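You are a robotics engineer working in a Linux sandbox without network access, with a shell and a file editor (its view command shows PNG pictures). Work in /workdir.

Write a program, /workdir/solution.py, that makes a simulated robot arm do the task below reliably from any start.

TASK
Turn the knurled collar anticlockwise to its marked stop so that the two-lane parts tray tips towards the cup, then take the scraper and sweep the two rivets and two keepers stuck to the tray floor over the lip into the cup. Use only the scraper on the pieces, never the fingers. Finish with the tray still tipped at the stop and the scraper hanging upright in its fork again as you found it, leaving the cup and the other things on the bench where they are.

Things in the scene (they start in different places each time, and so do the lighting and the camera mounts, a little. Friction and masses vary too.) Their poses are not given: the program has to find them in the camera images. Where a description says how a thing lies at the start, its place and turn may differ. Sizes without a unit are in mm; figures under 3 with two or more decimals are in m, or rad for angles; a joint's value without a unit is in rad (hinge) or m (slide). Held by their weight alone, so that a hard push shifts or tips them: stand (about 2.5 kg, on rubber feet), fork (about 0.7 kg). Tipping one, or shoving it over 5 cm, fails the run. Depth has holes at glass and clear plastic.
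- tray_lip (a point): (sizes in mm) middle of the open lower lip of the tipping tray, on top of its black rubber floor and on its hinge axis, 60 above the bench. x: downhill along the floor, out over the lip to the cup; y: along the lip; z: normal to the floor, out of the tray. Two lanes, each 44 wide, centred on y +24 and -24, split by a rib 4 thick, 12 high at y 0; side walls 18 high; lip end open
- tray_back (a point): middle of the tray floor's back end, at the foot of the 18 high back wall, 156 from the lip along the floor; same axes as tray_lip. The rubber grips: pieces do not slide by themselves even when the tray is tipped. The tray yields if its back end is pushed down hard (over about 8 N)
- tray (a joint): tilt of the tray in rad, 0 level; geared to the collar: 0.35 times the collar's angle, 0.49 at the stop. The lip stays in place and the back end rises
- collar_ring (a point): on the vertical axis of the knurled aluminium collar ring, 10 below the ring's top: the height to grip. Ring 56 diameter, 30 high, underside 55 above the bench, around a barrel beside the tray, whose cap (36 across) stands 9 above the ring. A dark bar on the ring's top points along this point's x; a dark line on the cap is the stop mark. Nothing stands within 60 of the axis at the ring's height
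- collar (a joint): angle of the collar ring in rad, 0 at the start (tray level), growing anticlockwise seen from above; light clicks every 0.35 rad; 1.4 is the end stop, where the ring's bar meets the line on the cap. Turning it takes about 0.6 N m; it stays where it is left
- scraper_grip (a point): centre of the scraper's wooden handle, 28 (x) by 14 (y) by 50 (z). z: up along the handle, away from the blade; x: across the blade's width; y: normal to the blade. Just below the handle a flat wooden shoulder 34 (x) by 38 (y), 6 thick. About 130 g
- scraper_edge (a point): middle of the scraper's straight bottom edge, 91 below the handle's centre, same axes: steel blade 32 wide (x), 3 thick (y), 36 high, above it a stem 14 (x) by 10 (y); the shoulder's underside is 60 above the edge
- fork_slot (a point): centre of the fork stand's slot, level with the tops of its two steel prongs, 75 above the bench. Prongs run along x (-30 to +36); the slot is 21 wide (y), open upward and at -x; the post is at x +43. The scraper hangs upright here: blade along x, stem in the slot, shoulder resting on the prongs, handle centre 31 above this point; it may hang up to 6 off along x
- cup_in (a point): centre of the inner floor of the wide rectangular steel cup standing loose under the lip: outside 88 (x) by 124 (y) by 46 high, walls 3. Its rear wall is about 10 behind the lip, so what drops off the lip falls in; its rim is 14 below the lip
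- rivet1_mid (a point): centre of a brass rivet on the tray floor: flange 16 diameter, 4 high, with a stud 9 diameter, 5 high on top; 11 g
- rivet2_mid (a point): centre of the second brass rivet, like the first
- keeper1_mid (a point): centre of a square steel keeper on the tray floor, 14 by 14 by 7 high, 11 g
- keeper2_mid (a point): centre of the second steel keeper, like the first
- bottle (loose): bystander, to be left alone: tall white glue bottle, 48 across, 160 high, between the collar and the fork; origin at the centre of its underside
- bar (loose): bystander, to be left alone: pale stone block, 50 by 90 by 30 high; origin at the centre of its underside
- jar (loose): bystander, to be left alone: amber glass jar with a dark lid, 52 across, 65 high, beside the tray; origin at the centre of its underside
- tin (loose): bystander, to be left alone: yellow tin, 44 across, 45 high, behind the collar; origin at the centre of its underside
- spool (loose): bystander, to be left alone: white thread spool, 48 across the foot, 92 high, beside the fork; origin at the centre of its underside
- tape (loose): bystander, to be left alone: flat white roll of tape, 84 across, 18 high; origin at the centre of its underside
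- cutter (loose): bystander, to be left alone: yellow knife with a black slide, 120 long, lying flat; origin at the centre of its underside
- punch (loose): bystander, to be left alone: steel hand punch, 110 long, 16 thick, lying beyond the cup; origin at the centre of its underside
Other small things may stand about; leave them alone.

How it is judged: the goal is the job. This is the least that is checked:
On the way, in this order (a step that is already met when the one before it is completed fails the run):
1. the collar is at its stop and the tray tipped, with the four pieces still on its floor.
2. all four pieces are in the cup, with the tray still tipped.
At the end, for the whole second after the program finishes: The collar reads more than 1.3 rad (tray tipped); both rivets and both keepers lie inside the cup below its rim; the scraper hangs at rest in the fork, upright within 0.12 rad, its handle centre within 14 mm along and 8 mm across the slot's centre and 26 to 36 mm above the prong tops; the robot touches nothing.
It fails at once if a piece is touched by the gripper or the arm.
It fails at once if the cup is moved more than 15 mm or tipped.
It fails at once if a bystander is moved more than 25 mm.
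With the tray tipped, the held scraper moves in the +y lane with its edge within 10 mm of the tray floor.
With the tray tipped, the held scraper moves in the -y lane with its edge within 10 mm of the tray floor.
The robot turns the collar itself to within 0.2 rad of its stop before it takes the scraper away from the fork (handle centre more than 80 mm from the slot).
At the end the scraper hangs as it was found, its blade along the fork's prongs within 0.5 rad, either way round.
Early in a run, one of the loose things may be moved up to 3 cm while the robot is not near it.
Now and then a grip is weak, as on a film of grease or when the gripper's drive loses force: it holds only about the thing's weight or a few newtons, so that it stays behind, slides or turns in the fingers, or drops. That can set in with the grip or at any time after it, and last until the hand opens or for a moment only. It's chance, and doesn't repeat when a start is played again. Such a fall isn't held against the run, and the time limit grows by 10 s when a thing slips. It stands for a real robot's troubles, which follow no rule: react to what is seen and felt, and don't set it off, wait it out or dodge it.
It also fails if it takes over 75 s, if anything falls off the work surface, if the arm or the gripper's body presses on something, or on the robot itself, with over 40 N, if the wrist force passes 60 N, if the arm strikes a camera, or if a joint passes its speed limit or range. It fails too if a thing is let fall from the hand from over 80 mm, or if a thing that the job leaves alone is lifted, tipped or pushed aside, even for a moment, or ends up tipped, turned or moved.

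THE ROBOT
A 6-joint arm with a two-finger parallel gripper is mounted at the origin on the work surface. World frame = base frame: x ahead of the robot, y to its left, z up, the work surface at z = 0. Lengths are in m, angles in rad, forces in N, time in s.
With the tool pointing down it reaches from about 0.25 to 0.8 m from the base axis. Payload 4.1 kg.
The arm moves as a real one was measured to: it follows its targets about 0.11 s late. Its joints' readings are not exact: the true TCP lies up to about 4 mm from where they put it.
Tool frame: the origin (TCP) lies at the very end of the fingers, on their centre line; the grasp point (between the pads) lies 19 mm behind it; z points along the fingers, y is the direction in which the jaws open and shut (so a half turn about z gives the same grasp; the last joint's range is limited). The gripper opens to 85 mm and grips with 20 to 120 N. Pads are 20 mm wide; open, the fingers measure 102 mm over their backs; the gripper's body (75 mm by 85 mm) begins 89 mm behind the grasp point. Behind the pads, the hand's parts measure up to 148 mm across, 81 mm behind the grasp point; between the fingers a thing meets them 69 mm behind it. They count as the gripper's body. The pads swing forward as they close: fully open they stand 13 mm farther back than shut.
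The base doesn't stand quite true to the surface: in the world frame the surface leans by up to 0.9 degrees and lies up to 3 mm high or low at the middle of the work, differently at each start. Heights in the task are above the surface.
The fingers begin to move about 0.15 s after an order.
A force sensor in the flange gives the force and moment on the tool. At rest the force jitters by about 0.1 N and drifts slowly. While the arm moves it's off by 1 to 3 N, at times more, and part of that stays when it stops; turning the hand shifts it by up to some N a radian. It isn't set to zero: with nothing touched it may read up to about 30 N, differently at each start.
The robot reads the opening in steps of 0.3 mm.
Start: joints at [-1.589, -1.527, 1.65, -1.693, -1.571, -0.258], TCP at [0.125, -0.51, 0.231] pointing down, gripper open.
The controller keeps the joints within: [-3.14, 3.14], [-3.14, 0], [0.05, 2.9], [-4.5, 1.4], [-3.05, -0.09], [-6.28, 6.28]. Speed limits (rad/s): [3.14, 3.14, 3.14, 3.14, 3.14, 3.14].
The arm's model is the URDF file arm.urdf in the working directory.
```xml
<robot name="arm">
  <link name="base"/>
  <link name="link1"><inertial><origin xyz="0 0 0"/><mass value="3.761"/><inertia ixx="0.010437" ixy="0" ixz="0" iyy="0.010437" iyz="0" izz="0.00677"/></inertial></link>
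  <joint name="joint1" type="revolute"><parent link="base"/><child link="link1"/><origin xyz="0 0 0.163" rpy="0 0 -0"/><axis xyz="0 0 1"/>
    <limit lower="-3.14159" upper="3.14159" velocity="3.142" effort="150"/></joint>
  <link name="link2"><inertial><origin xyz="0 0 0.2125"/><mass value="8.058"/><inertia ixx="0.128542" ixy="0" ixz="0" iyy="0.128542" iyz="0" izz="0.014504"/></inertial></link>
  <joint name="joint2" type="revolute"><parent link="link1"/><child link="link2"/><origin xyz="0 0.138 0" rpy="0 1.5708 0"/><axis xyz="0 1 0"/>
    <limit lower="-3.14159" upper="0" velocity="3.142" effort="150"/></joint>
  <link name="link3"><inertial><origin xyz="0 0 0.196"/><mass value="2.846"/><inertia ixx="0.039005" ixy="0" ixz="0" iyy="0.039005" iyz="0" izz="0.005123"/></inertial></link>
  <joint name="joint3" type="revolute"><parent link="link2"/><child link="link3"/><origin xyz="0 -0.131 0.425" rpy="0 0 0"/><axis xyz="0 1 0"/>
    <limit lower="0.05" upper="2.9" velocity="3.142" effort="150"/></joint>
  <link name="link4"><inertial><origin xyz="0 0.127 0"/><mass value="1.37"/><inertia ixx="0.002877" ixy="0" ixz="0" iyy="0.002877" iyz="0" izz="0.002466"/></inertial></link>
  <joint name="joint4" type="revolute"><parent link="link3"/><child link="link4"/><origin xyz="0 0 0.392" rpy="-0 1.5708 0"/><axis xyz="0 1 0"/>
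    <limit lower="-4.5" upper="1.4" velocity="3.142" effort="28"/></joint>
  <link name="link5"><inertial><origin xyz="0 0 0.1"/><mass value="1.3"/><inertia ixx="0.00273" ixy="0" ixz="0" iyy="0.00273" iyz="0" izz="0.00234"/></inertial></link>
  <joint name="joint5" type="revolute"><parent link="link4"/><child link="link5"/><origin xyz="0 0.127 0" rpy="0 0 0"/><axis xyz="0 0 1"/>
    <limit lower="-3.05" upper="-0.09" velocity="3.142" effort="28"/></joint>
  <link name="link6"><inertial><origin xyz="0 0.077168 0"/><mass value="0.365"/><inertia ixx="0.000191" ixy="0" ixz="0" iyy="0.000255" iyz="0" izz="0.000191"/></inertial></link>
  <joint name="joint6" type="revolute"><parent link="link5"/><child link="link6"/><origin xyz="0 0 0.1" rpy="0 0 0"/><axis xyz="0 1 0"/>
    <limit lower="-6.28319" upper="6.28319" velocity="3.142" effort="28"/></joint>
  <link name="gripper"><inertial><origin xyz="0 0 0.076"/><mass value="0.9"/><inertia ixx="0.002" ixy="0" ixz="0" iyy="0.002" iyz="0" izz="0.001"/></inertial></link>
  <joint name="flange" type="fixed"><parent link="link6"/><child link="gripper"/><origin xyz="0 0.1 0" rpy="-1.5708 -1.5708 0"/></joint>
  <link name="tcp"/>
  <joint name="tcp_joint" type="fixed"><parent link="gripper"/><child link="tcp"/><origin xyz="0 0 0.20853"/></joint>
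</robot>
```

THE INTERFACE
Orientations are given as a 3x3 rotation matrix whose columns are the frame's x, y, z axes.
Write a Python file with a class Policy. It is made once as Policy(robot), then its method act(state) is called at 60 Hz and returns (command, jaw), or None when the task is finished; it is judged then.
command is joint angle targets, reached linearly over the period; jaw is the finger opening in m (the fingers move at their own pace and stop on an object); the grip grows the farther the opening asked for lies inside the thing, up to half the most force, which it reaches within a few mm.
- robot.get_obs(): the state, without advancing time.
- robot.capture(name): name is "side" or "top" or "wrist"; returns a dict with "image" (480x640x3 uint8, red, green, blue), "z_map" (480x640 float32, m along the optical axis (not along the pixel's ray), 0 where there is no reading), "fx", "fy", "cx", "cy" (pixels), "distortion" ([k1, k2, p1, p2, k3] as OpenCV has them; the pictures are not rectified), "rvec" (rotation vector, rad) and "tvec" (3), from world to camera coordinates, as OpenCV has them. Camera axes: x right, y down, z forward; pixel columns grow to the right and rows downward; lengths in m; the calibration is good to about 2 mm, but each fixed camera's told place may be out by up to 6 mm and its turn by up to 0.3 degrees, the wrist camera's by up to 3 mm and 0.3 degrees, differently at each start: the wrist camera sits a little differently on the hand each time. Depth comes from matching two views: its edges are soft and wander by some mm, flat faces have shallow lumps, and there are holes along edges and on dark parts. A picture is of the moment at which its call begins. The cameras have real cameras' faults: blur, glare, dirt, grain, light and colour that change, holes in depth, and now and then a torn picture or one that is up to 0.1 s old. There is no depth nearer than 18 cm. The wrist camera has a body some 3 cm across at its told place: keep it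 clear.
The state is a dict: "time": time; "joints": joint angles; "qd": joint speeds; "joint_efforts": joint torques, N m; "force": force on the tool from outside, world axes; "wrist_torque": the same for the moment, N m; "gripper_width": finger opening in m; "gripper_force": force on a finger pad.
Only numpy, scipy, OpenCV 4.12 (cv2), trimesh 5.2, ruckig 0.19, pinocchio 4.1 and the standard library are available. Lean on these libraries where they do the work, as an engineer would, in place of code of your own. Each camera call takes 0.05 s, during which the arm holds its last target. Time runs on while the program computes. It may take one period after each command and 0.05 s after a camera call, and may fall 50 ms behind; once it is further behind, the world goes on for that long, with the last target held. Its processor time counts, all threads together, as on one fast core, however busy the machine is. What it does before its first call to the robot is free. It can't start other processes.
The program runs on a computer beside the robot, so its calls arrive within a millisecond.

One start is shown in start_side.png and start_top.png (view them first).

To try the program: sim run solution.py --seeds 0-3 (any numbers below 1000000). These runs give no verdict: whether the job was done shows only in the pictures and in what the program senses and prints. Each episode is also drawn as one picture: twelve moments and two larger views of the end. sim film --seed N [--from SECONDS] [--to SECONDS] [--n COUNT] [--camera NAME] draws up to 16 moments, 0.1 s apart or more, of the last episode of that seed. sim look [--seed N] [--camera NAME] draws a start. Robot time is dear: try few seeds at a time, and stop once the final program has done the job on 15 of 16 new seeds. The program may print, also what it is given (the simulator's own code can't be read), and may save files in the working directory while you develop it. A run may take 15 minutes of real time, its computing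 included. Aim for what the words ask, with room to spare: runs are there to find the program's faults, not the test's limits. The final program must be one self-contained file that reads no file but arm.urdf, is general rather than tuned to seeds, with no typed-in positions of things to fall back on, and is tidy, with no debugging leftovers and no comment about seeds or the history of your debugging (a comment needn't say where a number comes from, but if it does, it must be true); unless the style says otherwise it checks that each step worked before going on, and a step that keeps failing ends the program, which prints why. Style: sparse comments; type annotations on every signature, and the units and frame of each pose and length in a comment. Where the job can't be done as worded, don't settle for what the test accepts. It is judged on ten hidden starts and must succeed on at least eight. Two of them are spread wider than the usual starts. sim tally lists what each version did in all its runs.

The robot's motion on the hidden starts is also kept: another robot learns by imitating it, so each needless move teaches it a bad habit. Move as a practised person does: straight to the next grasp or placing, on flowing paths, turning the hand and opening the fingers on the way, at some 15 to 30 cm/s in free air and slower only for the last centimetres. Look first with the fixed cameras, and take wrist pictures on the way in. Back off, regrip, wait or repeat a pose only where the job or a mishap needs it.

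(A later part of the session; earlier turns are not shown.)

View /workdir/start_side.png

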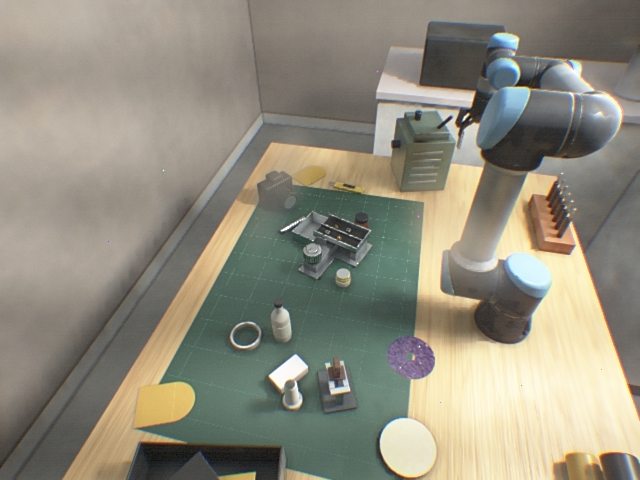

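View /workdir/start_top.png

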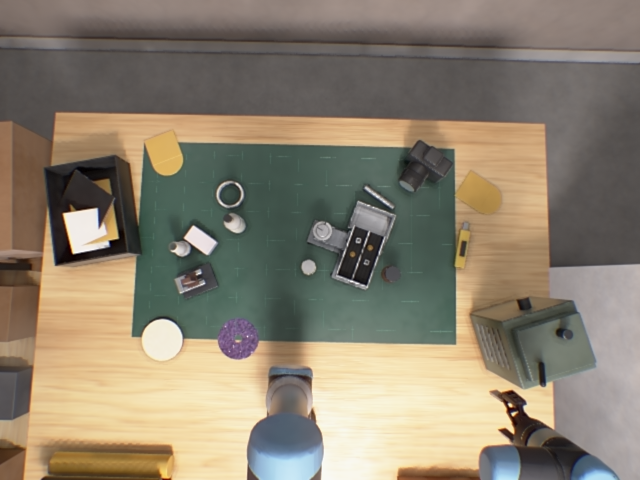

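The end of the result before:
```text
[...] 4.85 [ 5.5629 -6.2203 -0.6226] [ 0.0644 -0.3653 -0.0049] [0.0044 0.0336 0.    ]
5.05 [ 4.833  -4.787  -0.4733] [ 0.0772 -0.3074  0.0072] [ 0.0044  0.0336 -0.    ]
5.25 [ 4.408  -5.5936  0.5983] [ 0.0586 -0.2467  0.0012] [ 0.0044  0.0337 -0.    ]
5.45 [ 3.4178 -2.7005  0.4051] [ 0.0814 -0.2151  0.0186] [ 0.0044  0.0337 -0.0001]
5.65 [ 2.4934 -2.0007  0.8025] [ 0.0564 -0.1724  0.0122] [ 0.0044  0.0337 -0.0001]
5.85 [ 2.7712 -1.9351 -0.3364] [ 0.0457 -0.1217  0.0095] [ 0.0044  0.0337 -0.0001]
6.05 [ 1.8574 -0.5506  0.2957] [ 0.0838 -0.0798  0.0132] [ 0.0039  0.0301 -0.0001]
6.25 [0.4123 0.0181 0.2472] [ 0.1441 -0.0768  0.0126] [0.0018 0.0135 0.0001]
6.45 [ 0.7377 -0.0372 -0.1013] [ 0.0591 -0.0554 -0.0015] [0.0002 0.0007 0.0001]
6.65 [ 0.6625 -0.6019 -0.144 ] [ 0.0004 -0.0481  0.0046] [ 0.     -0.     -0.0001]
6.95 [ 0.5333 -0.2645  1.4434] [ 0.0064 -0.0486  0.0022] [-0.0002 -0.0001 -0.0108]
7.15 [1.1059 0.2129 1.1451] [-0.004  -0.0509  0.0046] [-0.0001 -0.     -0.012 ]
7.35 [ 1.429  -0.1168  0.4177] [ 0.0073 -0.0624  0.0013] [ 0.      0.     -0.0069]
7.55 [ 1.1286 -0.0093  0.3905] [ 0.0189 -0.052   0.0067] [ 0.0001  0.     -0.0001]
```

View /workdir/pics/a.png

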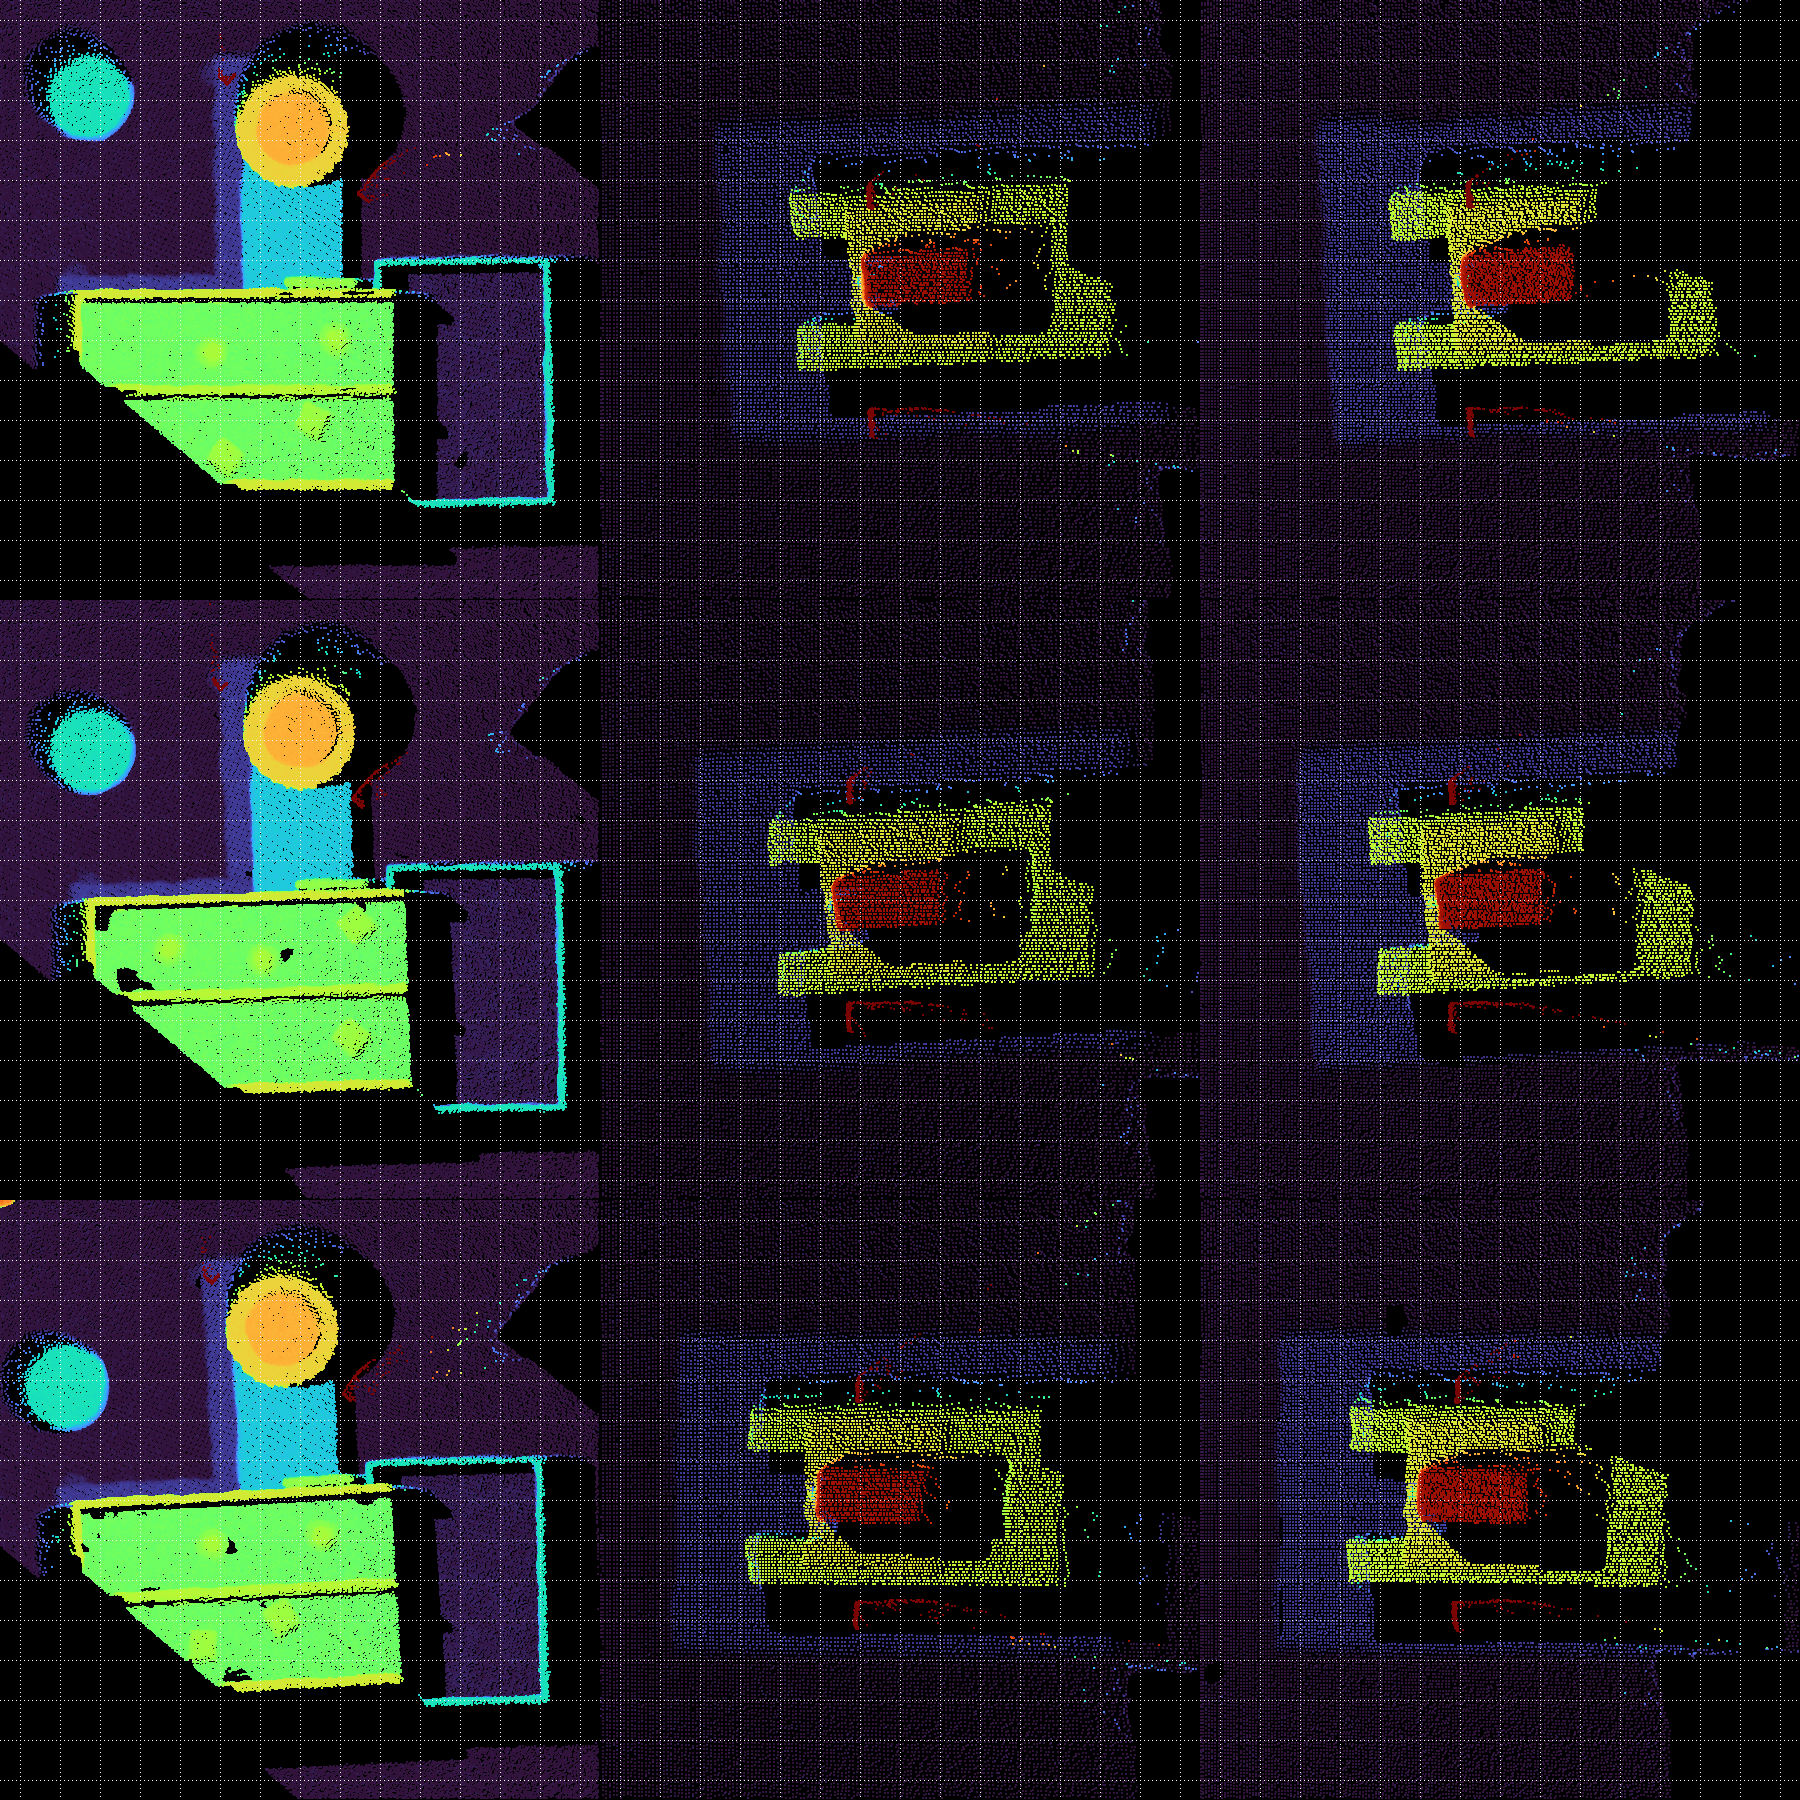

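```bash
cd /workdir; cat > solution.py <<'E'
"""Tip the parts tray with its collar, sweep both lanes into the cup, hang the scraper back.

Units: m, rad, s, N, unless a table says mm. A pose is a 4x4 matrix; `a @ b` places b in a's frame.
The hand frame is the tool frame turned over: origin at the TCP, x towards the wrist camera,
y along the jaws, z up the fingers. Parts have the frames that the task gives them.
"""
from collections import deque
from collections.abc import Callable, Generator, Sequence
from dataclasses import dataclass
from typing import Any, NamedTuple

import cv2
import numpy as np
import pinocchio as pin
from scipy.interpolate import CubicHermiteSpline
from scipy.optimize import least_squares
from scipy.spatial.transform import Rotation

Array = np.ndarray
type Steps[T] = Generator[None, None, T]  # yields once per control period

DT = 1 / 60
FAST, NEAR, SWEEP, SLOW = 0.28, 0.15, 0.10, 0.04  # m/s
ACCEL = 0.8  # m/s^2
LEVER = 0.15  # m of path that one rad of hand turn counts for
TURN_OVER = np.diag([1.0, -1.0, -1.0, 1.0])  # hand pose in the tool frame

COLLAR_STOP, GEAR = 1.4, 0.35  # rad; tray tilt per collar angle
COLLAR_XY = (-0.050, 0.125)  # m, collar axis in the stand frame (on the bench under the lip)
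LIP_Z, RING_Z, HANDLE_Z = 0.060, 0.075, 0.106  # m above the bench
CLEAR_Z = 0.185  # m above the bench, clears the bottle and the tipped tray
PAD_Z = 0.018  # m, where a gripped thing sits along the hand's z
EDGE_Z = -0.091  # m, blade edge in the scraper frame
LANE_Y = 0.024  # m, tray frame
SWEEP_FROM, SWEEP_TO, GAP = -0.145, 0.008, 0.002  # m, blade edge x, x and z in the tray frame
LEAN = 0.25  # rad, handle leaning towards the cup so that the blade clears the back wall
OPEN, AJAR = 0.085, 0.040  # m, jaw openings

# Solids are boxes (x0, x1, y0, y1, z0, z1), mm in the part's own frame.
TRAY = np.array([(-159, 0, -49, 49, -5, 0), (-159, 0, 46, 49, 0, 18), (-159, 0, -49, -46, 0, 18),
                 (-159, 0, -2, 2, 0, 12), (-159, -156, -49, 49, 0, 18)]) / 1000
SCRAPER = np.array([(-14, 14, -7, 7, -25, 25), (-17, 17, -19, 19, -31, -25),
                    (-7, 7, -5, 5, -55, -31), (-16, 16, -1.5, 1.5, -91, -55)]) / 1000
# These two have their origin on the bench: under the slot's centre, and under the lip.
FORK = np.array([(-30, 50, 10.5, 22, 69, 75), (-30, 50, -22, -10.5, 69, 75),
                 (36, 50, -22, 22, 8, 75), (-50, 60, -40, 40, 0, 8)]) / 1000
STAND = np.array([(-159, 0, -49, 49, 0, 65), (-75, -25, 49, 125, 0, 38),
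                  (-74, -26, 101, 149, 0, 89)]) / 1000
LOADED_FORK = np.vstack([FORK, SCRAPER + HANDLE_Z * np.array([0, 0, 0, 0, 1, 1])])
# Outline of the open +y fingertip as the wrist camera sees it, m in the hand frame.
FINGERTIP = np.array([(10, 49, 43), (10, 49, 13.5), (10, 42.7, 13.5), (-10, 42.7, 13.5),
                      (-10, 42.7, 48)]) / 1000


class Failure(Exception):
    """A step kept failing."""


def pose(x: float = 0, y: float = 0, z: float = 0,
         yaw: float = 0, roll: float = 0, pitch: float = 0) -> Array:
    """Shift (m), then turn (rad) about the new z, x and y."""
    out = np.eye(4)
    out[:3, :3] = pin.rpy.rpyToMatrix(0, 0, yaw) @ pin.rpy.rpyToMatrix(roll, 0, 0) \
        @ pin.rpy.rpyToMatrix(0, pitch, 0)
    out[:3, 3] = x, y, z
    return out


def coords(frame: Array) -> Array:
    """Inverse of pose()."""
    return np.r_[frame[:3, 3], Rotation.from_matrix(frame[:3, :3]).as_euler("ZXY")]


def inv(frame: Array) -> Array:
    return np.linalg.inv(frame)


def local(frame: Array, points: Array) -> Array:
    """Points (m) of the parent frame, expressed in `frame`."""
    return (points - frame[:3, 3]) @ frame[:3, :3]


def wrap(angle: float) -> float:
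    return (angle + np.pi) % (2 * np.pi) - np.pi


def thin(points: Array, count: int) -> Array:
    return points[np.linspace(0, len(points) - 1, min(count, len(points))).astype(int)]


# ---------------------------------------------------------------- perception

def box_distance(boxes: Array, points: Array) -> Array:
    """Signed distance (m) of points in the part's frame to its boxes."""
    x, y, z = (np.maximum(boxes[:, 2 * i, None] - points[:, i], points[:, i] - boxes[:, 2 * i + 1, None])
               for i in range(3))
    outside = np.sqrt(np.maximum(x, 0) ** 2 + np.maximum(y, 0) ** 2 + np.maximum(z, 0) ** 2)
    return (outside + np.minimum(np.maximum(np.maximum(x, y), z), 0)).min(0)


def collar_distance(points: Array) -> Array:
    """Signed distance (m) to ring and cap; origin on the bench under the collar's axis."""
    radius = np.hypot(points[:, 0], points[:, 1])
    parts = []
    for size, low, high in ((0.028, 0.055, 0.085), (0.018, 0.085, 0.093)):
        r, z = radius - size, np.maximum(low - points[:, 2], points[:, 2] - high)
        parts.append(np.hypot(np.maximum(r, 0), np.maximum(z, 0)) + np.minimum(np.maximum(r, z), 0))
    return np.minimum(*parts)


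def fit(solid: Array | Callable[[Array], Array], points: Array, guess: Array,
        free: Sequence[int], reach: float = 0.008) -> tuple[Array, float]:
    """Lay a solid on the points within `reach` (m) of it, varying the `free` arguments of pose().

    Returns its pose in the points' frame, and the share of those points that lie on it.
    """
    distance = solid if callable(solid) else lambda p: box_distance(solid, p)
    near = local(guess, points)
    near = thin(near[np.einsum("ij,ij->i", near, near) < (0.18 if solid is TRAY else 0.11) ** 2], 20000)
    near = thin(near[distance(near) < reach], 1200)
    if len(near) < 80:
        return guess, 0.0

    def step(values: Array) -> Array:
        full = np.zeros(6)
        full[list(free)] = values
        return pose(*full * [1e-3, 1e-3, 1e-3, 0.02, 0.02, 0.02])

    found = least_squares(lambda v: 1000 * distance(local(step(v), near)), np.zeros(len(free)),
                          loss="soft_l1", f_scale=0.7, xtol=1e-2, ftol=1e-4, max_nfev=15)
    return guess @ step(found.x), float(np.mean(np.abs(found.fun) < 2))


def find_bench(points: Array, centre: Array, radius: float) -> Array:
    """World pose of the bench surface around `centre` (world x, y in m), origin under the base."""
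    flat = points[np.abs(points[:, 2]) < 0.03]
    flat = thin(flat[np.hypot(*(flat[:, :2] - centre).T) < radius], 3000)
    if len(flat) < 200:
        return np.eye(4)
    rows = np.c_[flat[:, :2], np.ones(len(flat))]
    error = np.abs(flat[:, 2] - np.median(flat[:, 2]))
    for _ in range(6):
        keep = error <= 2.5 * np.median(error)
        plane = np.linalg.lstsq(rows[keep], flat[keep, 2], rcond=None)[0]
        error = np.abs(flat[:, 2] - rows @ plane)
    return pose(z=plane[2], roll=plane[1], pitch=-plane[0])


class HeightMap:
    """Heights above the bench, on a grid over the arm's reach in the bench frame."""
    CELL, HALF = 0.004, 1.1  # m

    def __init__(self, points: Array, bench: Array) -> None:
        self.bench = bench
        points = local(bench, points)
        points = points[points[:, 2] > -0.02]
        self.size = round(2 * self.HALF / self.CELL)
        self.z = np.full(self.size ** 2, np.nan, np.float32)
        np.fmax.at(self.z, self.cells(points[:, 0], points[:, 1]), points[:, 2].astype(np.float32))

    def cells(self, x: Array, y: Array) -> Array:
        i, j = (np.clip((v + self.HALF) / self.CELL, 0, self.size - 1).astype(np.int32) for v in (x, y))
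        return i * self.size + j

    def match(self, boxes: Array, peak: Sequence[float], near: Array | None = None) -> tuple[Array, float]:
        """World pose of an upright part, anywhere or close to the world pose `near`, and the misfit (0..1).

        `peak` is a point on top of the part (m, part frame): it is tried at every cell of its height.
        """
        low, high = boxes[:, [0, 2]].min(0) - 0.012, boxes[:, [1, 3]].max(0) + 0.012
        spacing = np.sqrt(np.prod(high - low) / 300)
        x, y = np.mgrid[low[0]:high[0]:spacing, low[1]:high[1]:spacing].reshape(2, -1, 1)
        over = (x >= boxes[:, 0]) & (x <= boxes[:, 1]) & (y >= boxes[:, 2]) & (y <= boxes[:, 3])
        model = (over * boxes[:, 5]).max(1).astype(np.float32)
        weight = np.where(model > 0.03, 1, 0.4) * np.where(model > 0.085, 3, 1)
        offsets = (x + 1j * y).ravel() - complex(*peak[:2])

        i, j = np.divmod(np.flatnonzero(np.abs(self.z - peak[2]) < 0.011), self.size)
        spots = (i + 1j * j + 0.5 + 0.5j) * self.CELL - self.HALF * (1 + 1j)
        if near is None:
            spots = spots[(np.abs(spots) > 0.25) & (np.abs(spots) < 0.85) & ((i + j) % 2 == 0)]
            yaws = np.arange(-np.pi, np.pi, 0.1)
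        else:
            before = coords(inv(self.bench) @ near @ pose(*peak))
            spots = spots[np.abs(spots - complex(*before[:2])) < 0.05]
            yaws = before[3] + np.linspace(-0.16, 0.16, 9)
        if not len(spots):
            return self.bench, 1.0
        costs = []
        for yaw in yaws:
            at = (spots[:, None] + offsets * np.exp(1j * yaw)).astype(np.complex64)
            error = np.minimum(np.abs(self.z[self.cells(at.real, at.imag)] - model) / 0.025, 1)
            costs.append(np.nan_to_num(error, nan=0.5) @ weight / weight.sum())
        k, n = np.unravel_index(np.argmin(costs), (len(yaws), len(spots)))
        found = pose(spots[n].real, spots[n].imag, yaw=yaws[k]) @ pose(-peak[0], -peak[1])
        return self.bench @ found, float(costs[k][n])


def intrinsics(shot: dict[str, Any]) -> Array:
    return np.array([[shot["fx"], 0, shot["cx"]], [0, shot["fy"], shot["cy"]], [0, 0, 1]])


def camera_pose(shot: dict[str, Any]) -> Array:
    """The camera's told world pose."""
    return inv(pin.SE3(cv2.Rodrigues(shot["rvec"])[0], np.asarray(shot["tvec"])).homogeneous)


def mount_error(shot: dict[str, Any], hand: Array) -> Array:
    """How far the wrist camera is from its told place (m, hand frame), going by the open fingertips."""
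    outline = np.vstack([np.linspace(a, b, 12)[1:-1] for a, b in zip(FINGERTIP, FINGERTIP[1:])])
    outline = np.vstack([outline, outline * [1, -1, 1]])
    image = cv2.GaussianBlur(np.log(shot["image"].astype(np.float32) + 20), (0, 0), 1.0)
    edges = np.sqrt(np.hypot(cv2.Sobel(image, -1, 1, 0), cv2.Sobel(image, -1, 0, 1)).sum(2))
    camera = inv(hand) @ camera_pose(shot)

    def pixels(shift: Array) -> Array:
        return cv2.projectPoints(local(camera, outline - shift), np.zeros(3), np.zeros(3),
                                 intrinsics(shot), shot["distortion"])[0][:, 0]

    told = pixels(np.zeros(3))
    slope = np.stack([pixels(axis) - told for axis in 0.001 * np.eye(3)])
    shifts = np.mgrid[-4:4.1:0.4, -4:4.1:0.4, -4:4.1:0.8].reshape(3, -1).T  # mm
    at = (told + np.tensordot(shifts, slope, 1)).astype(np.float32)
    score = cv2.remap(edges, at, None, cv2.INTER_LINEAR).mean(1)
    return shifts[np.argsort(score)[-5:]].mean(0) / 1000


def lane_clutter(points: Array, tray: Array) -> list[float]:
    """Centres (m, y in the tray frame) of the lanes in which a piece still lies."""
    x, y, z = local(tray, points).T
    lanes = []
    for lane in (LANE_Y, -LANE_Y):
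        raised = (x > -0.150) & (x < 0.004) & (np.abs(y - lane) < 0.017) & (z > 0.003) & (z < 0.017)
        cells = np.histogram2d(x[raised], y[raised] - lane, (51, 11), ((-0.15, 0.003), (-0.0165, 0.0165)))[0]
        if cv2.erode((cells > 0).astype(np.uint8), np.ones((3, 3)), borderValue=0).any():
            lanes.append(lane)
    return lanes


# -------------------------------------------------------------------- motion

class Via(NamedTuple):
    hand: Array  # world pose
    speed: float  # m/s on the way there
    blend: float = 0.0  # m before the corner at which the path starts to round it


def plan(start: Array, velocity: Array, vias: Sequence[Via]) -> Array:
    """World coords() of the hand for each period, on a rounded path from the present motion to rest."""
    scale = np.array([1, 1, 1, LEVER, LEVER, LEVER])
    corners, speeds, blends = [start * scale], [], [0.0]
    speed = float(np.linalg.norm(velocity * scale))
    if speed > 0.005:
        blends.append(0.6 * speed ** 2 / ACCEL + 0.001)
        corners.append((start + velocity / speed * blends[-1]) * scale)
        speeds.append(speed)
    for via in vias:
        corner, yaw = coords(via.hand), corners[-1][3] / LEVER
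        corner[3] = yaw + wrap(corner[3] - yaw)
        if np.linalg.norm(corner * scale - corners[-1]) > 1e-4:
            corners.append(corner * scale)
            speeds.append(via.speed)
            blends.append(via.blend)
    if not speeds:
        return start[None]
    blends[-1] = 0.0
    legs = np.diff(corners, axis=0)
    lengths = np.linalg.norm(legs, axis=1)
    cuts = legs / np.maximum(lengths, np.add(blends[:-1], blends[1:]))[:, None]
    path, limit = [corners[0][None]], [np.array([speed])]
    t = np.linspace(0, 1, 25)[1:, None]
    for i, corner in enumerate(corners[1:]):
        here, entry = path[-1][-1], corner - cuts[i] * blends[i + 1]
        if np.linalg.norm(entry - here) > 1e-5:
            path.append(here + t * (entry - here))
            limit.append(np.full(len(t), speeds[i]))
        if blends[i + 1]:
            leave = corner + cuts[i + 1] * blends[i + 1]
            path.append((1 - t) ** 2 * entry + 2 * t * (1 - t) * corner + t ** 2 * leave)
            limit.append(np.linspace(speeds[i], speeds[i + 1], len(t)))
    path, limit = np.vstack(path), np.concatenate(limit)

    chords = np.diff(path, axis=0)
    ds = np.linalg.norm(chords, axis=1)
    curvature = 2 * np.linalg.norm(np.diff(chords / ds[:, None], axis=0), axis=1) / (ds[1:] + ds[:-1])
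    limit[1:-1] = np.minimum(limit[1:-1], np.sqrt(1.5 * ACCEL / (curvature + 1e-9)))
    limit[-1] = 0
    s = np.r_[0, np.cumsum(ds)]
    gain = 2 * ACCEL * s
    v2 = np.minimum(np.minimum.accumulate(limit ** 2 - gain) + gain,
                    np.minimum.accumulate((limit ** 2 + gain)[::-1])[::-1] - gain)
    v = np.sqrt(np.maximum(v2, 0))
    times = np.r_[0, np.cumsum(2 * ds / (v[1:] + v[:-1]))]
    along = CubicHermiteSpline(times, s, v)(np.minimum(np.arange(DT, times[-1] + DT, DT), times[-1]))
    return np.stack([np.interp(along, s, axis) for axis in path.T], 1) / scale


class Arm:
    """Turns hand paths into joint targets and keeps the latest readings."""

    def __init__(self, robot: Any) -> None:
        self.model = pin.buildModelFromUrdf("arm.urdf")
        self.data = self.model.createData()
        self.tcp = self.model.getFrameId("tcp")
        self.state = robot.get_obs()
        self.wrenches = deque(maxlen=4)
        self.joints = np.array(self.state["joints"])
        self.target = coords(self.hand_at(self.joints))  # world
        self.velocity = np.zeros(6)
        self.jaw = OPEN

    def sense(self, state: dict[str, Any]) -> None:
        self.state = state
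        self.wrenches.append(np.r_[state["force"], state["wrist_torque"]])

    def hand_at(self, joints: Array) -> Array:
        pin.framesForwardKinematics(self.model, self.data, joints)
        return self.data.oMf[self.tcp].homogeneous @ TURN_OVER

    @property
    def hand(self) -> Array:
        """Measured world pose."""
        return self.hand_at(self.state["joints"])

    @property
    def aim(self) -> Array:
        """Commanded world pose."""
        return pose(*self.target)

    @property
    def wrench(self) -> Array:
        """Smoothed force (N) and moment (N m), world axes, bias included."""
        return np.mean(self.wrenches, 0)

    def solve(self) -> Array:
        """Joint targets for the commanded pose."""
        goal, joints = pin.SE3(self.aim @ TURN_OVER), self.joints
        for _ in range(3):
            jacobian = pin.computeFrameJacobian(self.model, self.data, joints, self.tcp)
            error = pin.log6(pin.SE3(self.hand_at(joints) @ TURN_OVER).actInv(goal)).vector
            joints = joints + np.linalg.solve(jacobian.T @ jacobian + 1e-6 * np.eye(6), jacobian.T @ error)
        step = joints - self.joints
        self.joints = np.clip(self.joints + step / max(1, np.abs(step).max() / (2.4 * DT)),
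                              self.model.lowerPositionLimit + 0.03, self.model.upperPositionLimit - 0.03)
        if np.abs(joints - self.joints).max() > 0.3:
            raise Failure("the path leaves the arm's reach")
        return self.joints

    def move(self, *vias: Via, until: Callable[[], bool] = lambda: False) -> Steps[bool]:
        """Follow the vias; True if `until` cut the move short, with the hand still under way."""
        for target in plan(self.target, self.velocity, vias):
            self.velocity, self.target = (target - self.target) / DT, target
            yield
            if until():
                return True
        self.velocity = np.zeros(6)
        return False

    def wait(self, seconds: float, until: Callable[[], bool] = lambda: False) -> Steps[None]:
        self.velocity = np.zeros(6)
        for _ in range(round(seconds / DT)):
            yield
            if until():
                return

    def halt(self) -> None:
        """Give up the lead that the target has over the arm."""
        here = coords(self.hand)
        here[3] = self.target[3] + wrap(here[3] - self.target[3])
        self.target, self.velocity = here, np.zeros(6)

    def bump(self, newtons: float) -> Callable[[], bool]:
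        """A test for the force changing by so much from what it is now."""
        before = self.wrench[:3]
        return lambda: np.linalg.norm(self.wrench[:3] - before) > newtons

    def below(self, frame: Array) -> Callable[[], bool]:
        """A test for the hand having come down to the world pose `frame`."""
        def test() -> bool:
            x, y, z = local(frame, self.hand[:3, 3])
            return z < 0 and np.hypot(x, y) < 0.03
        return test

    def grip(self, width: float) -> Steps[bool]:
        """Close on a thing `width` (m) across; True if the fingers stopped on it."""
        self.jaw = max(width - 0.014, 0)
        yield from self.wait(1.2, lambda: self.state["gripper_force"] > 30)
        yield from self.wait(0.05)
        return self.holds(width)

    def holds(self, width: float) -> bool:
        return abs(self.state["gripper_width"] - width) < 0.005

    def release(self, opening: float) -> Steps[None]:
        free = min(self.state["gripper_width"] + 0.008, opening - 0.002)
        self.jaw = opening
        yield from self.wait(1.0, lambda: self.state["gripper_width"] > free)


@dataclass
class View:
    points: Array  # m, world
    hand: Array  # world pose at the moment of the picture


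# ----------------------------------------------------------------------- job

class Policy:
    def __init__(self, robot: Any) -> None:
        self.robot = robot
        self.arm = Arm(robot)
        self.rays: dict[str, Array] = {}
        self.mount = np.zeros(3)  # m, hand frame
        self.stand = self.tray = self.fork = self.hung = np.eye(4)  # world poses
        self.held = np.eye(4)  # scraper pose in the hand frame
        self.steps = self.job()

    def act(self, state: dict[str, Any]) -> tuple[Array, float] | None:
        self.arm.sense(state)
        try:
            next(self.steps)
            return self.arm.solve(), self.arm.jaw
        except StopIteration:
            print("Done: both lanes are clear and the scraper hangs in its fork.")
        except Failure as reason:
            print(f"Stopped: {reason}.")
        return None

    def job(self) -> Steps[None]:
        self.survey()
        yield from self.tip_tray()
        yield from self.take_scraper()
        yield from self.sweep()
        yield from self.hang_scraper()

    def look(self, camera: str = "wrist") -> View:
        hand = self.arm.hand_at(self.robot.get_obs()["joints"])
        shot = self.robot.capture(camera)
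        stride = 2 if camera == "wrist" else 1
        if camera not in self.rays:
            pixels = np.mgrid[:480:stride, :640:stride][::-1].reshape(2, -1).T.astype(np.float32)
            flat = cv2.undistortPoints(pixels[:, None], intrinsics(shot), shot["distortion"])[:, 0]
            self.rays[camera] = np.c_[flat, np.ones(len(flat))]
        place = camera_pose(shot)
        if camera == "wrist":
            place[:3, 3] += hand[:3, :3] @ self.mount
        depth = shot["z_map"][::stride, ::stride].ravel()
        seen = depth > 0
        return View((self.rays[camera][seen] * depth[seen, None]) @ place[:3, :3].T + place[:3, 3], hand)

    def survey(self) -> None:
        """Rough poses of stand and fork from the top camera, and the wrist camera's true place."""
        self.mount = np.median([mount_error(self.robot.capture("wrist"), self.arm.hand) for _ in range(3)], 0)
        for _ in range(4):
            points = self.look("top").points
            heights = HeightMap(points, find_bench(points, np.array([0.5, 0]), 0.35))
            self.stand, stand_misfit = heights.match(STAND, (*COLLAR_XY, 0.091))
            self.fork, fork_misfit = heights.match(LOADED_FORK, (0, 0, 0.128))
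            if max(stand_misfit, fork_misfit) < 0.45:
                return
        raise Failure("the top camera does not show both the tray and the scraper in its fork")

    def find_tray(self, view: View, tilt: float | None) -> float | None:
        """Update the tray's pose and return its tilt (rad), or None if the picture doesn't fit."""
        bench = find_bench(view.points, self.stand[:2, 3], 0.25)
        guess = self.stand @ pose(z=LIP_Z)
        if tilt is None:
            near = local(guess, view.points)
            near = thin(near[(np.abs(near[:, 0] + 0.085) < 0.05) & (np.abs(near[:, 1]) < 0.04)], 500)
            tilts = np.linspace(0, GEAR * COLLAR_STOP, 15)
            tilt = max(tilts, key=lambda a: np.sum(np.abs(local(pose(pitch=a), near)[:, 2]) < 0.006))
        tray, share = fit(TRAY, view.points, guess @ pose(pitch=tilt), range(6), 0.012)
        if share < 0.6:
            return None
        self.tray = tray
        return float(coords(inv(bench) @ tray)[5])

    def find_collar(self, view: View) -> bool:
        """Update the stand's pose from the collar under the hand."""
        heights = HeightMap(view.points, find_bench(view.points, self.stand[:2, 3], 0.25))
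        stand, _ = heights.match(STAND[1:], (*COLLAR_XY, 0.091), self.stand)
        collar, share = fit(collar_distance, view.points, stand @ pose(*COLLAR_XY), (0, 1), 0.010)
        if share < 0.6:
            return False
        turn = coords(inv(collar) @ self.stand)[3]
        self.stand = collar @ pose(yaw=turn) @ inv(pose(*COLLAR_XY))
        return True

    def find_scraper(self, view: View) -> bool:
        """Update the poses of the fork and of the scraper hanging in it."""
        heights = HeightMap(view.points, find_bench(view.points, self.fork[:2, 3], 0.2))
        rough, misfit = heights.match(LOADED_FORK, (0, 0, 0.130), self.fork)
        hung, share = fit(SCRAPER[:2], view.points, rough @ pose(z=HANDLE_Z), (0, 1, 3), 0.004)
        rest = view.points[np.abs(view.points[:, 2] - rough[2, 3] - 0.04) < 0.038]
        fork, fork_share = fit(FORK, rest, rough, (0, 1, 3), 0.005)
        if misfit > 0.45 or min(share, fork_share) < 0.5:
            return False
        self.fork, self.hung = fork, hung
        return True

    def find_held(self, view: View) -> bool:
        """Update the scraper's pose in the hand."""
        return True

    def retry(self, find: Callable[[View], bool], what: str) -> Steps[None]:
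        """Take a wrist picture; stop for more only if it is no good."""
        for _ in range(4):
            if find(self.look()):
                return
            yield from self.arm.move(Via(self.arm.aim, SLOW))
            yield from self.arm.wait(0.15)
        raise Failure(f"the wrist camera cannot make out {what}")

    def tip_tray(self) -> Steps[None]:
        arm = self.arm
        left = COLLAR_STOP  # rad still to turn

        def over_collar(z: float, turn: float = 0) -> Array:
            return self.stand @ pose(*COLLAR_XY, z, -np.pi / 2 + COLLAR_STOP / 2 - left + turn)

        yield from arm.move(Via(over_collar(0.215), FAST, 0.04), Via(over_collar(0.172), NEAR),
                            Via(over_collar(0.14), SLOW), until=arm.below(over_collar(0.167)))
        for _ in range(4):
            yield from self.retry(self.find_collar, "the collar")
            z = RING_Z - PAD_Z
            blocked = yield from arm.move(Via(over_collar(0.115), NEAR, 0.015), Via(over_collar(z), NEAR),
                                          until=arm.bump(12))
            if blocked:
                arm.halt()
            elif (yield from arm.grip(0.056)):
                yield from self.turn_collar(left)
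            yield from arm.release(OPEN)
            tilt = None
            yield from arm.move(Via(arm.aim @ pose(z=0.15), NEAR),
                                until=lambda: local(self.stand, arm.hand[:3, 3])[2] > 0.135)
            for _ in range(3):
                if (tilt := self.find_tray(self.look(), None)) is not None:
                    break
            else:
                raise Failure("the wrist camera cannot make out the tray")
            left = COLLAR_STOP - tilt / GEAR
            if left < 0.05:
                return
            print(f"The collar is {left:.2f} rad short of its stop; gripping again.")
            yield from arm.move(Via(over_collar(0.17), NEAR))
            yield from arm.wait(0.2)
        raise Failure("the collar does not reach its stop")

    def turn_collar(self, angle: float) -> Steps[None]:
        """Turn the gripped collar by `angle` (rad) and on until the stop is felt."""
        arm = self.arm
        start, bias = arm.aim, arm.wrench[5]
        yield from arm.move(Via(start @ pose(yaw=max(angle - 0.04, 0)), 1.2 * LEVER),
                            Via(start @ pose(yaw=angle + 0.05), 0.15 * LEVER),
                            until=lambda: bias - arm.wrench[5] > 1.1)
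        arm.halt()

    def grasp_pose(self, lift: float = 0) -> Array:
        """World pose of the hand `lift` (m) above its grip on the hanging scraper."""
        hand = self.hung @ pose(z=lift - PAD_Z)
        return hand if hand[:3, 0] @ self.stand[:3, 1] < 0 else hand @ pose(yaw=np.pi)

    def take_scraper(self) -> Steps[None]:
        arm = self.arm
        self.hung = self.fork @ pose(z=HANDLE_Z)
        rise = arm.aim
        rise[2, 3] = self.stand[2, 3] + CLEAR_Z + 0.025
        yield from arm.move(Via(rise, NEAR, 0.04), Via(self.grasp_pose(0.135), FAST, 0.035),
                            Via(self.grasp_pose(0.095), NEAR), Via(self.grasp_pose(0.06), SLOW),
                            until=arm.below(self.grasp_pose(0.09)))
        yield from self.retry(self.find_scraper, "the scraper in its fork")
        arm.jaw = AJAR
        yield from arm.move(Via(self.grasp_pose(0.055), NEAR, 0.01), Via(self.grasp_pose(), NEAR),
                            until=arm.bump(12))
        yield from arm.grip(0.014)
        self.held = pose(z=PAD_Z)

    def blade_at(self, x: float, y: float, z: float) -> Array:
        """World pose of the hand that puts the blade's edge at x, y, z (m, tray frame)."""
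        edge = self.tray @ pose(x, y, z, pitch=LEAN - GEAR * COLLAR_STOP) @ pose(yaw=-np.pi / 2)
        return edge @ pose(z=-EDGE_Z) @ inv(self.held)

    def sweep(self) -> Steps[None]:
        arm = self.arm
        yield from arm.move(Via(self.grasp_pose(CLEAR_Z - 0.015), FAST, 0.06),
                            Via(self.blade_at(SWEEP_FROM, LANE_Y, 0.06), FAST, 0.02),
                            Via(self.blade_at(SWEEP_FROM, LANE_Y, 0.035), NEAR))
        yield from arm.wait(0.2)
        yield from self.retry(lambda view: self.find_tray(view, GEAR * COLLAR_STOP) is not None, "the tray")
        for lane in (LANE_Y, -LANE_Y):
            yield from arm.move(Via(self.blade_at(SWEEP_FROM, lane, 0.025), NEAR, 0.008),
                                Via(self.blade_at(SWEEP_FROM, lane, GAP), 0.06, 0.003),
                                Via(self.blade_at(SWEEP_TO, lane, GAP), SWEEP, 0.004),
                                Via(self.blade_at(SWEEP_TO, lane, 0.04), NEAR), until=arm.bump(10))
            if lane > 0:
                yield from arm.move(Via(self.blade_at(SWEEP_FROM, -lane, 0.04), FAST))
            print(lane_clutter(self.look().points, self.tray))

    def hang_scraper(self) -> Steps[None]:
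        arm = self.arm
        rise = arm.aim
        rise[2, 3] = self.stand[2, 3] + CLEAR_Z + 0.073
        yield from arm.move(Via(rise, FAST, 0.05), Via(self.grasp_pose(CLEAR_Z - 0.015), FAST, 0.06),
                            Via(self.grasp_pose(0.07), NEAR))
        self.look()
        yield from arm.move(Via(self.grasp_pose(0.008), NEAR), Via(self.grasp_pose(0.0005), SLOW), until=arm.bump(8))
        yield from arm.release(0.06)
        yield from arm.move(Via(self.grasp_pose(0.085), NEAR))
        yield from arm.wait(0.15)
        print(self.find_scraper(self.look()))
E
cat > dev/t1.py <<'E'
import sys,time,pickle; sys.path.insert(0,'.')
from solution import *
np.set_printoptions(precision=4,suppress=True,linewidth=170)
class R:
    def __init__(s,d): s.d=d;s.q=d['obs']['joints']
    def get_obs(s): return dict(s.d['obs'],joints=s.q)
    def capture(s,n): return s.d[n][0]
Rr=pickle.load(open('data/rough.pk','rb'))
for k in range(8):
    d=pickle.load(open(f'data/c{k}.pkl','rb'));r=R(d);p=Policy(r)
    t=time.process_time();p.survey();t=time.process_time()-t
    pts=p.look('top').points;h=HeightMap(pts,find_bench(pts,np.array([.5,0]),.35))
    print(k,round(t,3),p.mount*1000,mount_error(d['wrist'][1],p.arm.hand)*1000,coords(p.stand@pose(*COLLAR_XY))[:4],Rr[k]['col'],round(Rr[k]['tray'][1],2),coords(p.fork)[:4],Rr[k]['fork'][0],round(Rr[k]['fork'][1],2),h.match(STAND,(*COLLAR_XY,.091))[1],h.match(LOADED_FORK,(0,0,.128))[1])
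    if k in(0,4,5):
        for c in pickle.load(open(f'data/e1_{k}.pkl','rb'))[0]:
            if c['cam']!='wrist' or c['tag']=='start': continue
            d['wrist']=[c];r.q=c['obs']['joints'];t=time.process_time();v=p.look()
            if c['tag'][0]=='c':
                ok=p.find_collar(v);t1=time.process_time();tl=p.find_tray(v,None);print('   ',c['tag'],ok,t1-t,time.process_time()-t1,coords(p.stand@pose(*COLLAR_XY)),tl,coords(inv(p.tray)@p.stand@pose(*COLLAR_XY)))
            else: ok=p.find_scraper(v);print('   ',c['tag'],ok,time.process_time()-t,coords(p.fork),coords(inv(p.fork)@p.hung))
E
OMP_NUM_THREADS=1 OPENBLAS_NUM_THREADS=1 python dev/t1.py
```

```text
0 0.199 [ 0.96 -0.8  -3.04] [ 0.96 -0.8  -3.04] [ 0.562  -0.142   0.0084 -0.3416] [ 0.5595 -0.1424] -0.36 [0.63   0.342  0.0126 1.7584] [0.6271 0.3411] 1.67 0.2797194686123274 0.31053862809574617
    col1 True 0.028553009000000018 0.019827311999999986 [ 0.5532 -0.142   0.0009 -0.3416 -0.0005  0.0017] 0.04721824331656893 [-0.0461  0.1298 -0.0587 -0.0126  0.0217 -0.0468]
    col_mov True 0.016165703999999947 0.02260075100000014 [ 0.5529 -0.142   0.0008 -0.3416 -0.0009  0.002 ] 0.045456613515175714 [-0.0457  0.1305 -0.0563 -0.0002  0.0438 -0.0453]
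    col2 True 0.016166214000000068 0.02291225099999994 [ 0.553  -0.1419  0.001  -0.3416 -0.0016  0.0015] 0.0009341229077113877 [-0.0478  0.128  -0.0642 -0.0054  0.0005 -0.0007]
    fork1 True 0.018496483000000064 [ 0.6195  0.3447  0.0058  1.7135 -0.0058 -0.0036] [-0.0007  0.0002  0.106   0.0142  0.      0.    ]
    fork2 True 0.01718823299999994 [ 0.6193  0.3451  0.0059  1.7128 -0.0052 -0.0034] [-0.0013 -0.0009  0.106   0.0039  0.      0.    ]
1 0.168 [ 0.8 -3.2 -1.6] [ 0.8 -3.2 -1.6] [ 0.434  -0.038   0.0023  0.3584] [ 0.4358 -0.0313] 0.34 [0.494  0.19   0.0025 1.9585] [0.4958 0.1883] 2.03 0.29810601194603514 0.3226146907917997
2 0.164 [ 1.68 -1.04 -1.12] [ 1.68 -1.04 -1.12] [ 0.558  -0.018   0.0067 -0.3416] [ 0.5611 -0.0142] -0.27 [0.578  0.3859 0.0109 1.1584] [0.5816 0.3869] 1.16 0.2868340113649624 0.30499181237440726
3 0.21 [-0.64 -1.6  -2.72] [-0.64 -1.6  -2.72] [ 0.5219 -0.046   0.0012  0.0584] [ 0.5289 -0.0455] 0.02 [0.4419 0.234  0.0005 1.7584] [0.4402 0.2323] 1.75 0.29338366829892726 0.27192851488256886
4 0.176 [-1.28 -1.52  0.64] [-1.28 -1.52  0.64] [ 0.598   0.038  -0.0012 -0.3416] [0.6049 0.0421] -0.33 [ 0.51    0.326  -0.0011  1.3584] [0.5092 0.3233] 1.23 0.2874281867551395 0.28587147988918343
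    col1 True 0.024032881000000117 0.022679101000000035 [ 0.6037  0.0395  0.0018 -0.3415 -0.012   0.0063] 0.03882413371615434 [-0.0445  0.1307 -0.0574 -0.0542  0.0374 -0.0366]
    col_mov True 0.01720423300000018 0.021628201999999597 [ 0.6036  0.0397  0.0017 -0.3415 -0.0121  0.0063] 0.0006367826723099324 [-0.0474  0.1281 -0.0645 -0.0596 -0.001  -0.0005]
    col2 True 0.017511673000000005 0.02332829099999989 [ 0.6032  0.0401  0.0019 -0.3415 -0.0126  0.0061] 0.0002118567953670325 [-0.0481  0.1281 -0.0646 -0.057  -0.0014  0.0001]
    fork1 True 0.020784561000000146 [0.5074 0.3237 0.0017 1.3266 0.0048 0.0094] [-0.0008  0.0002  0.106   0.0278  0.      0.    ]
    fork2 True 0.024368439999999936 [0.508  0.3256 0.0018 1.2887 0.0042 0.0103] [-0.0022 -0.0001  0.106  -0.0193  0.      0.    ]
5 0.174 [-2.56 -0.72  0.16] [-2.56 -0.72  0.16] [ 0.606   0.006  -0.0052 -0.1416] [0.6032 0.0062] -0.2 [ 0.374   0.326  -0.0011  1.1584] [0.3792 0.3255] 1.09 0.303606286365354 0.28690008607961637
    col1 True 0.02129869200000023 0.02125172200000014 [ 0.5989  0.0056  0.0013 -0.1416  0.0063  0.0051] 0.05082845720316892 [-0.046   0.1311 -0.058   0.0047  0.0216 -0.0509]
    col_mov True 0.015105903999999892 0.02170984099999984 [ 0.599   0.0058  0.0011 -0.1416  0.0064  0.0051] 0.05382582189468424 [-0.0455  0.1305 -0.0575 -0.0097  0.0269 -0.0537]
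    col2 True 0.01532630399999979 0.021791622000000288 [ 0.599   0.0059  0.0012 -0.1416  0.0054  0.0049] 0.03454852228232596 [-0.0469  0.1302 -0.0573  0.0091  0.0414 -0.0351]
    fork1 True 0.017212002999999587 [ 0.3748  0.3229  0.0046  1.0802  0.0019 -0.0057] [ 0.0001 -0.0005  0.106  -0.0286  0.      0.    ]
    fork2 True 0.017164892999999903 [ 0.375   0.324   0.0046  1.0866  0.0016 -0.0061] [-0.0006 -0.0006  0.106   0.0194  0.      0.    ]
6 0.177 [-0.24 -0.56 -3.52] [-0.32 -0.64 -3.52] [ 0.562  -0.118   0.0026 -0.1416] [ 0.5673 -0.1114] -0.05 [0.41   0.354  0.0028 1.4584] [0.4127 0.3505] 1.59 0.2980214837425534 0.28900360598048036
7 0.202 [-0.56 -2.4  -2.56] [-0.56 -2.4  -2.56] [ 0.538  -0.0541 -0.0019 -0.2416] [ 0.5429 -0.0467] -0.17 [0.398  0.3899 0.0016 1.4583] [0.399  0.3895] 1.6 0.2825380029600291 0.3086254593891036
```

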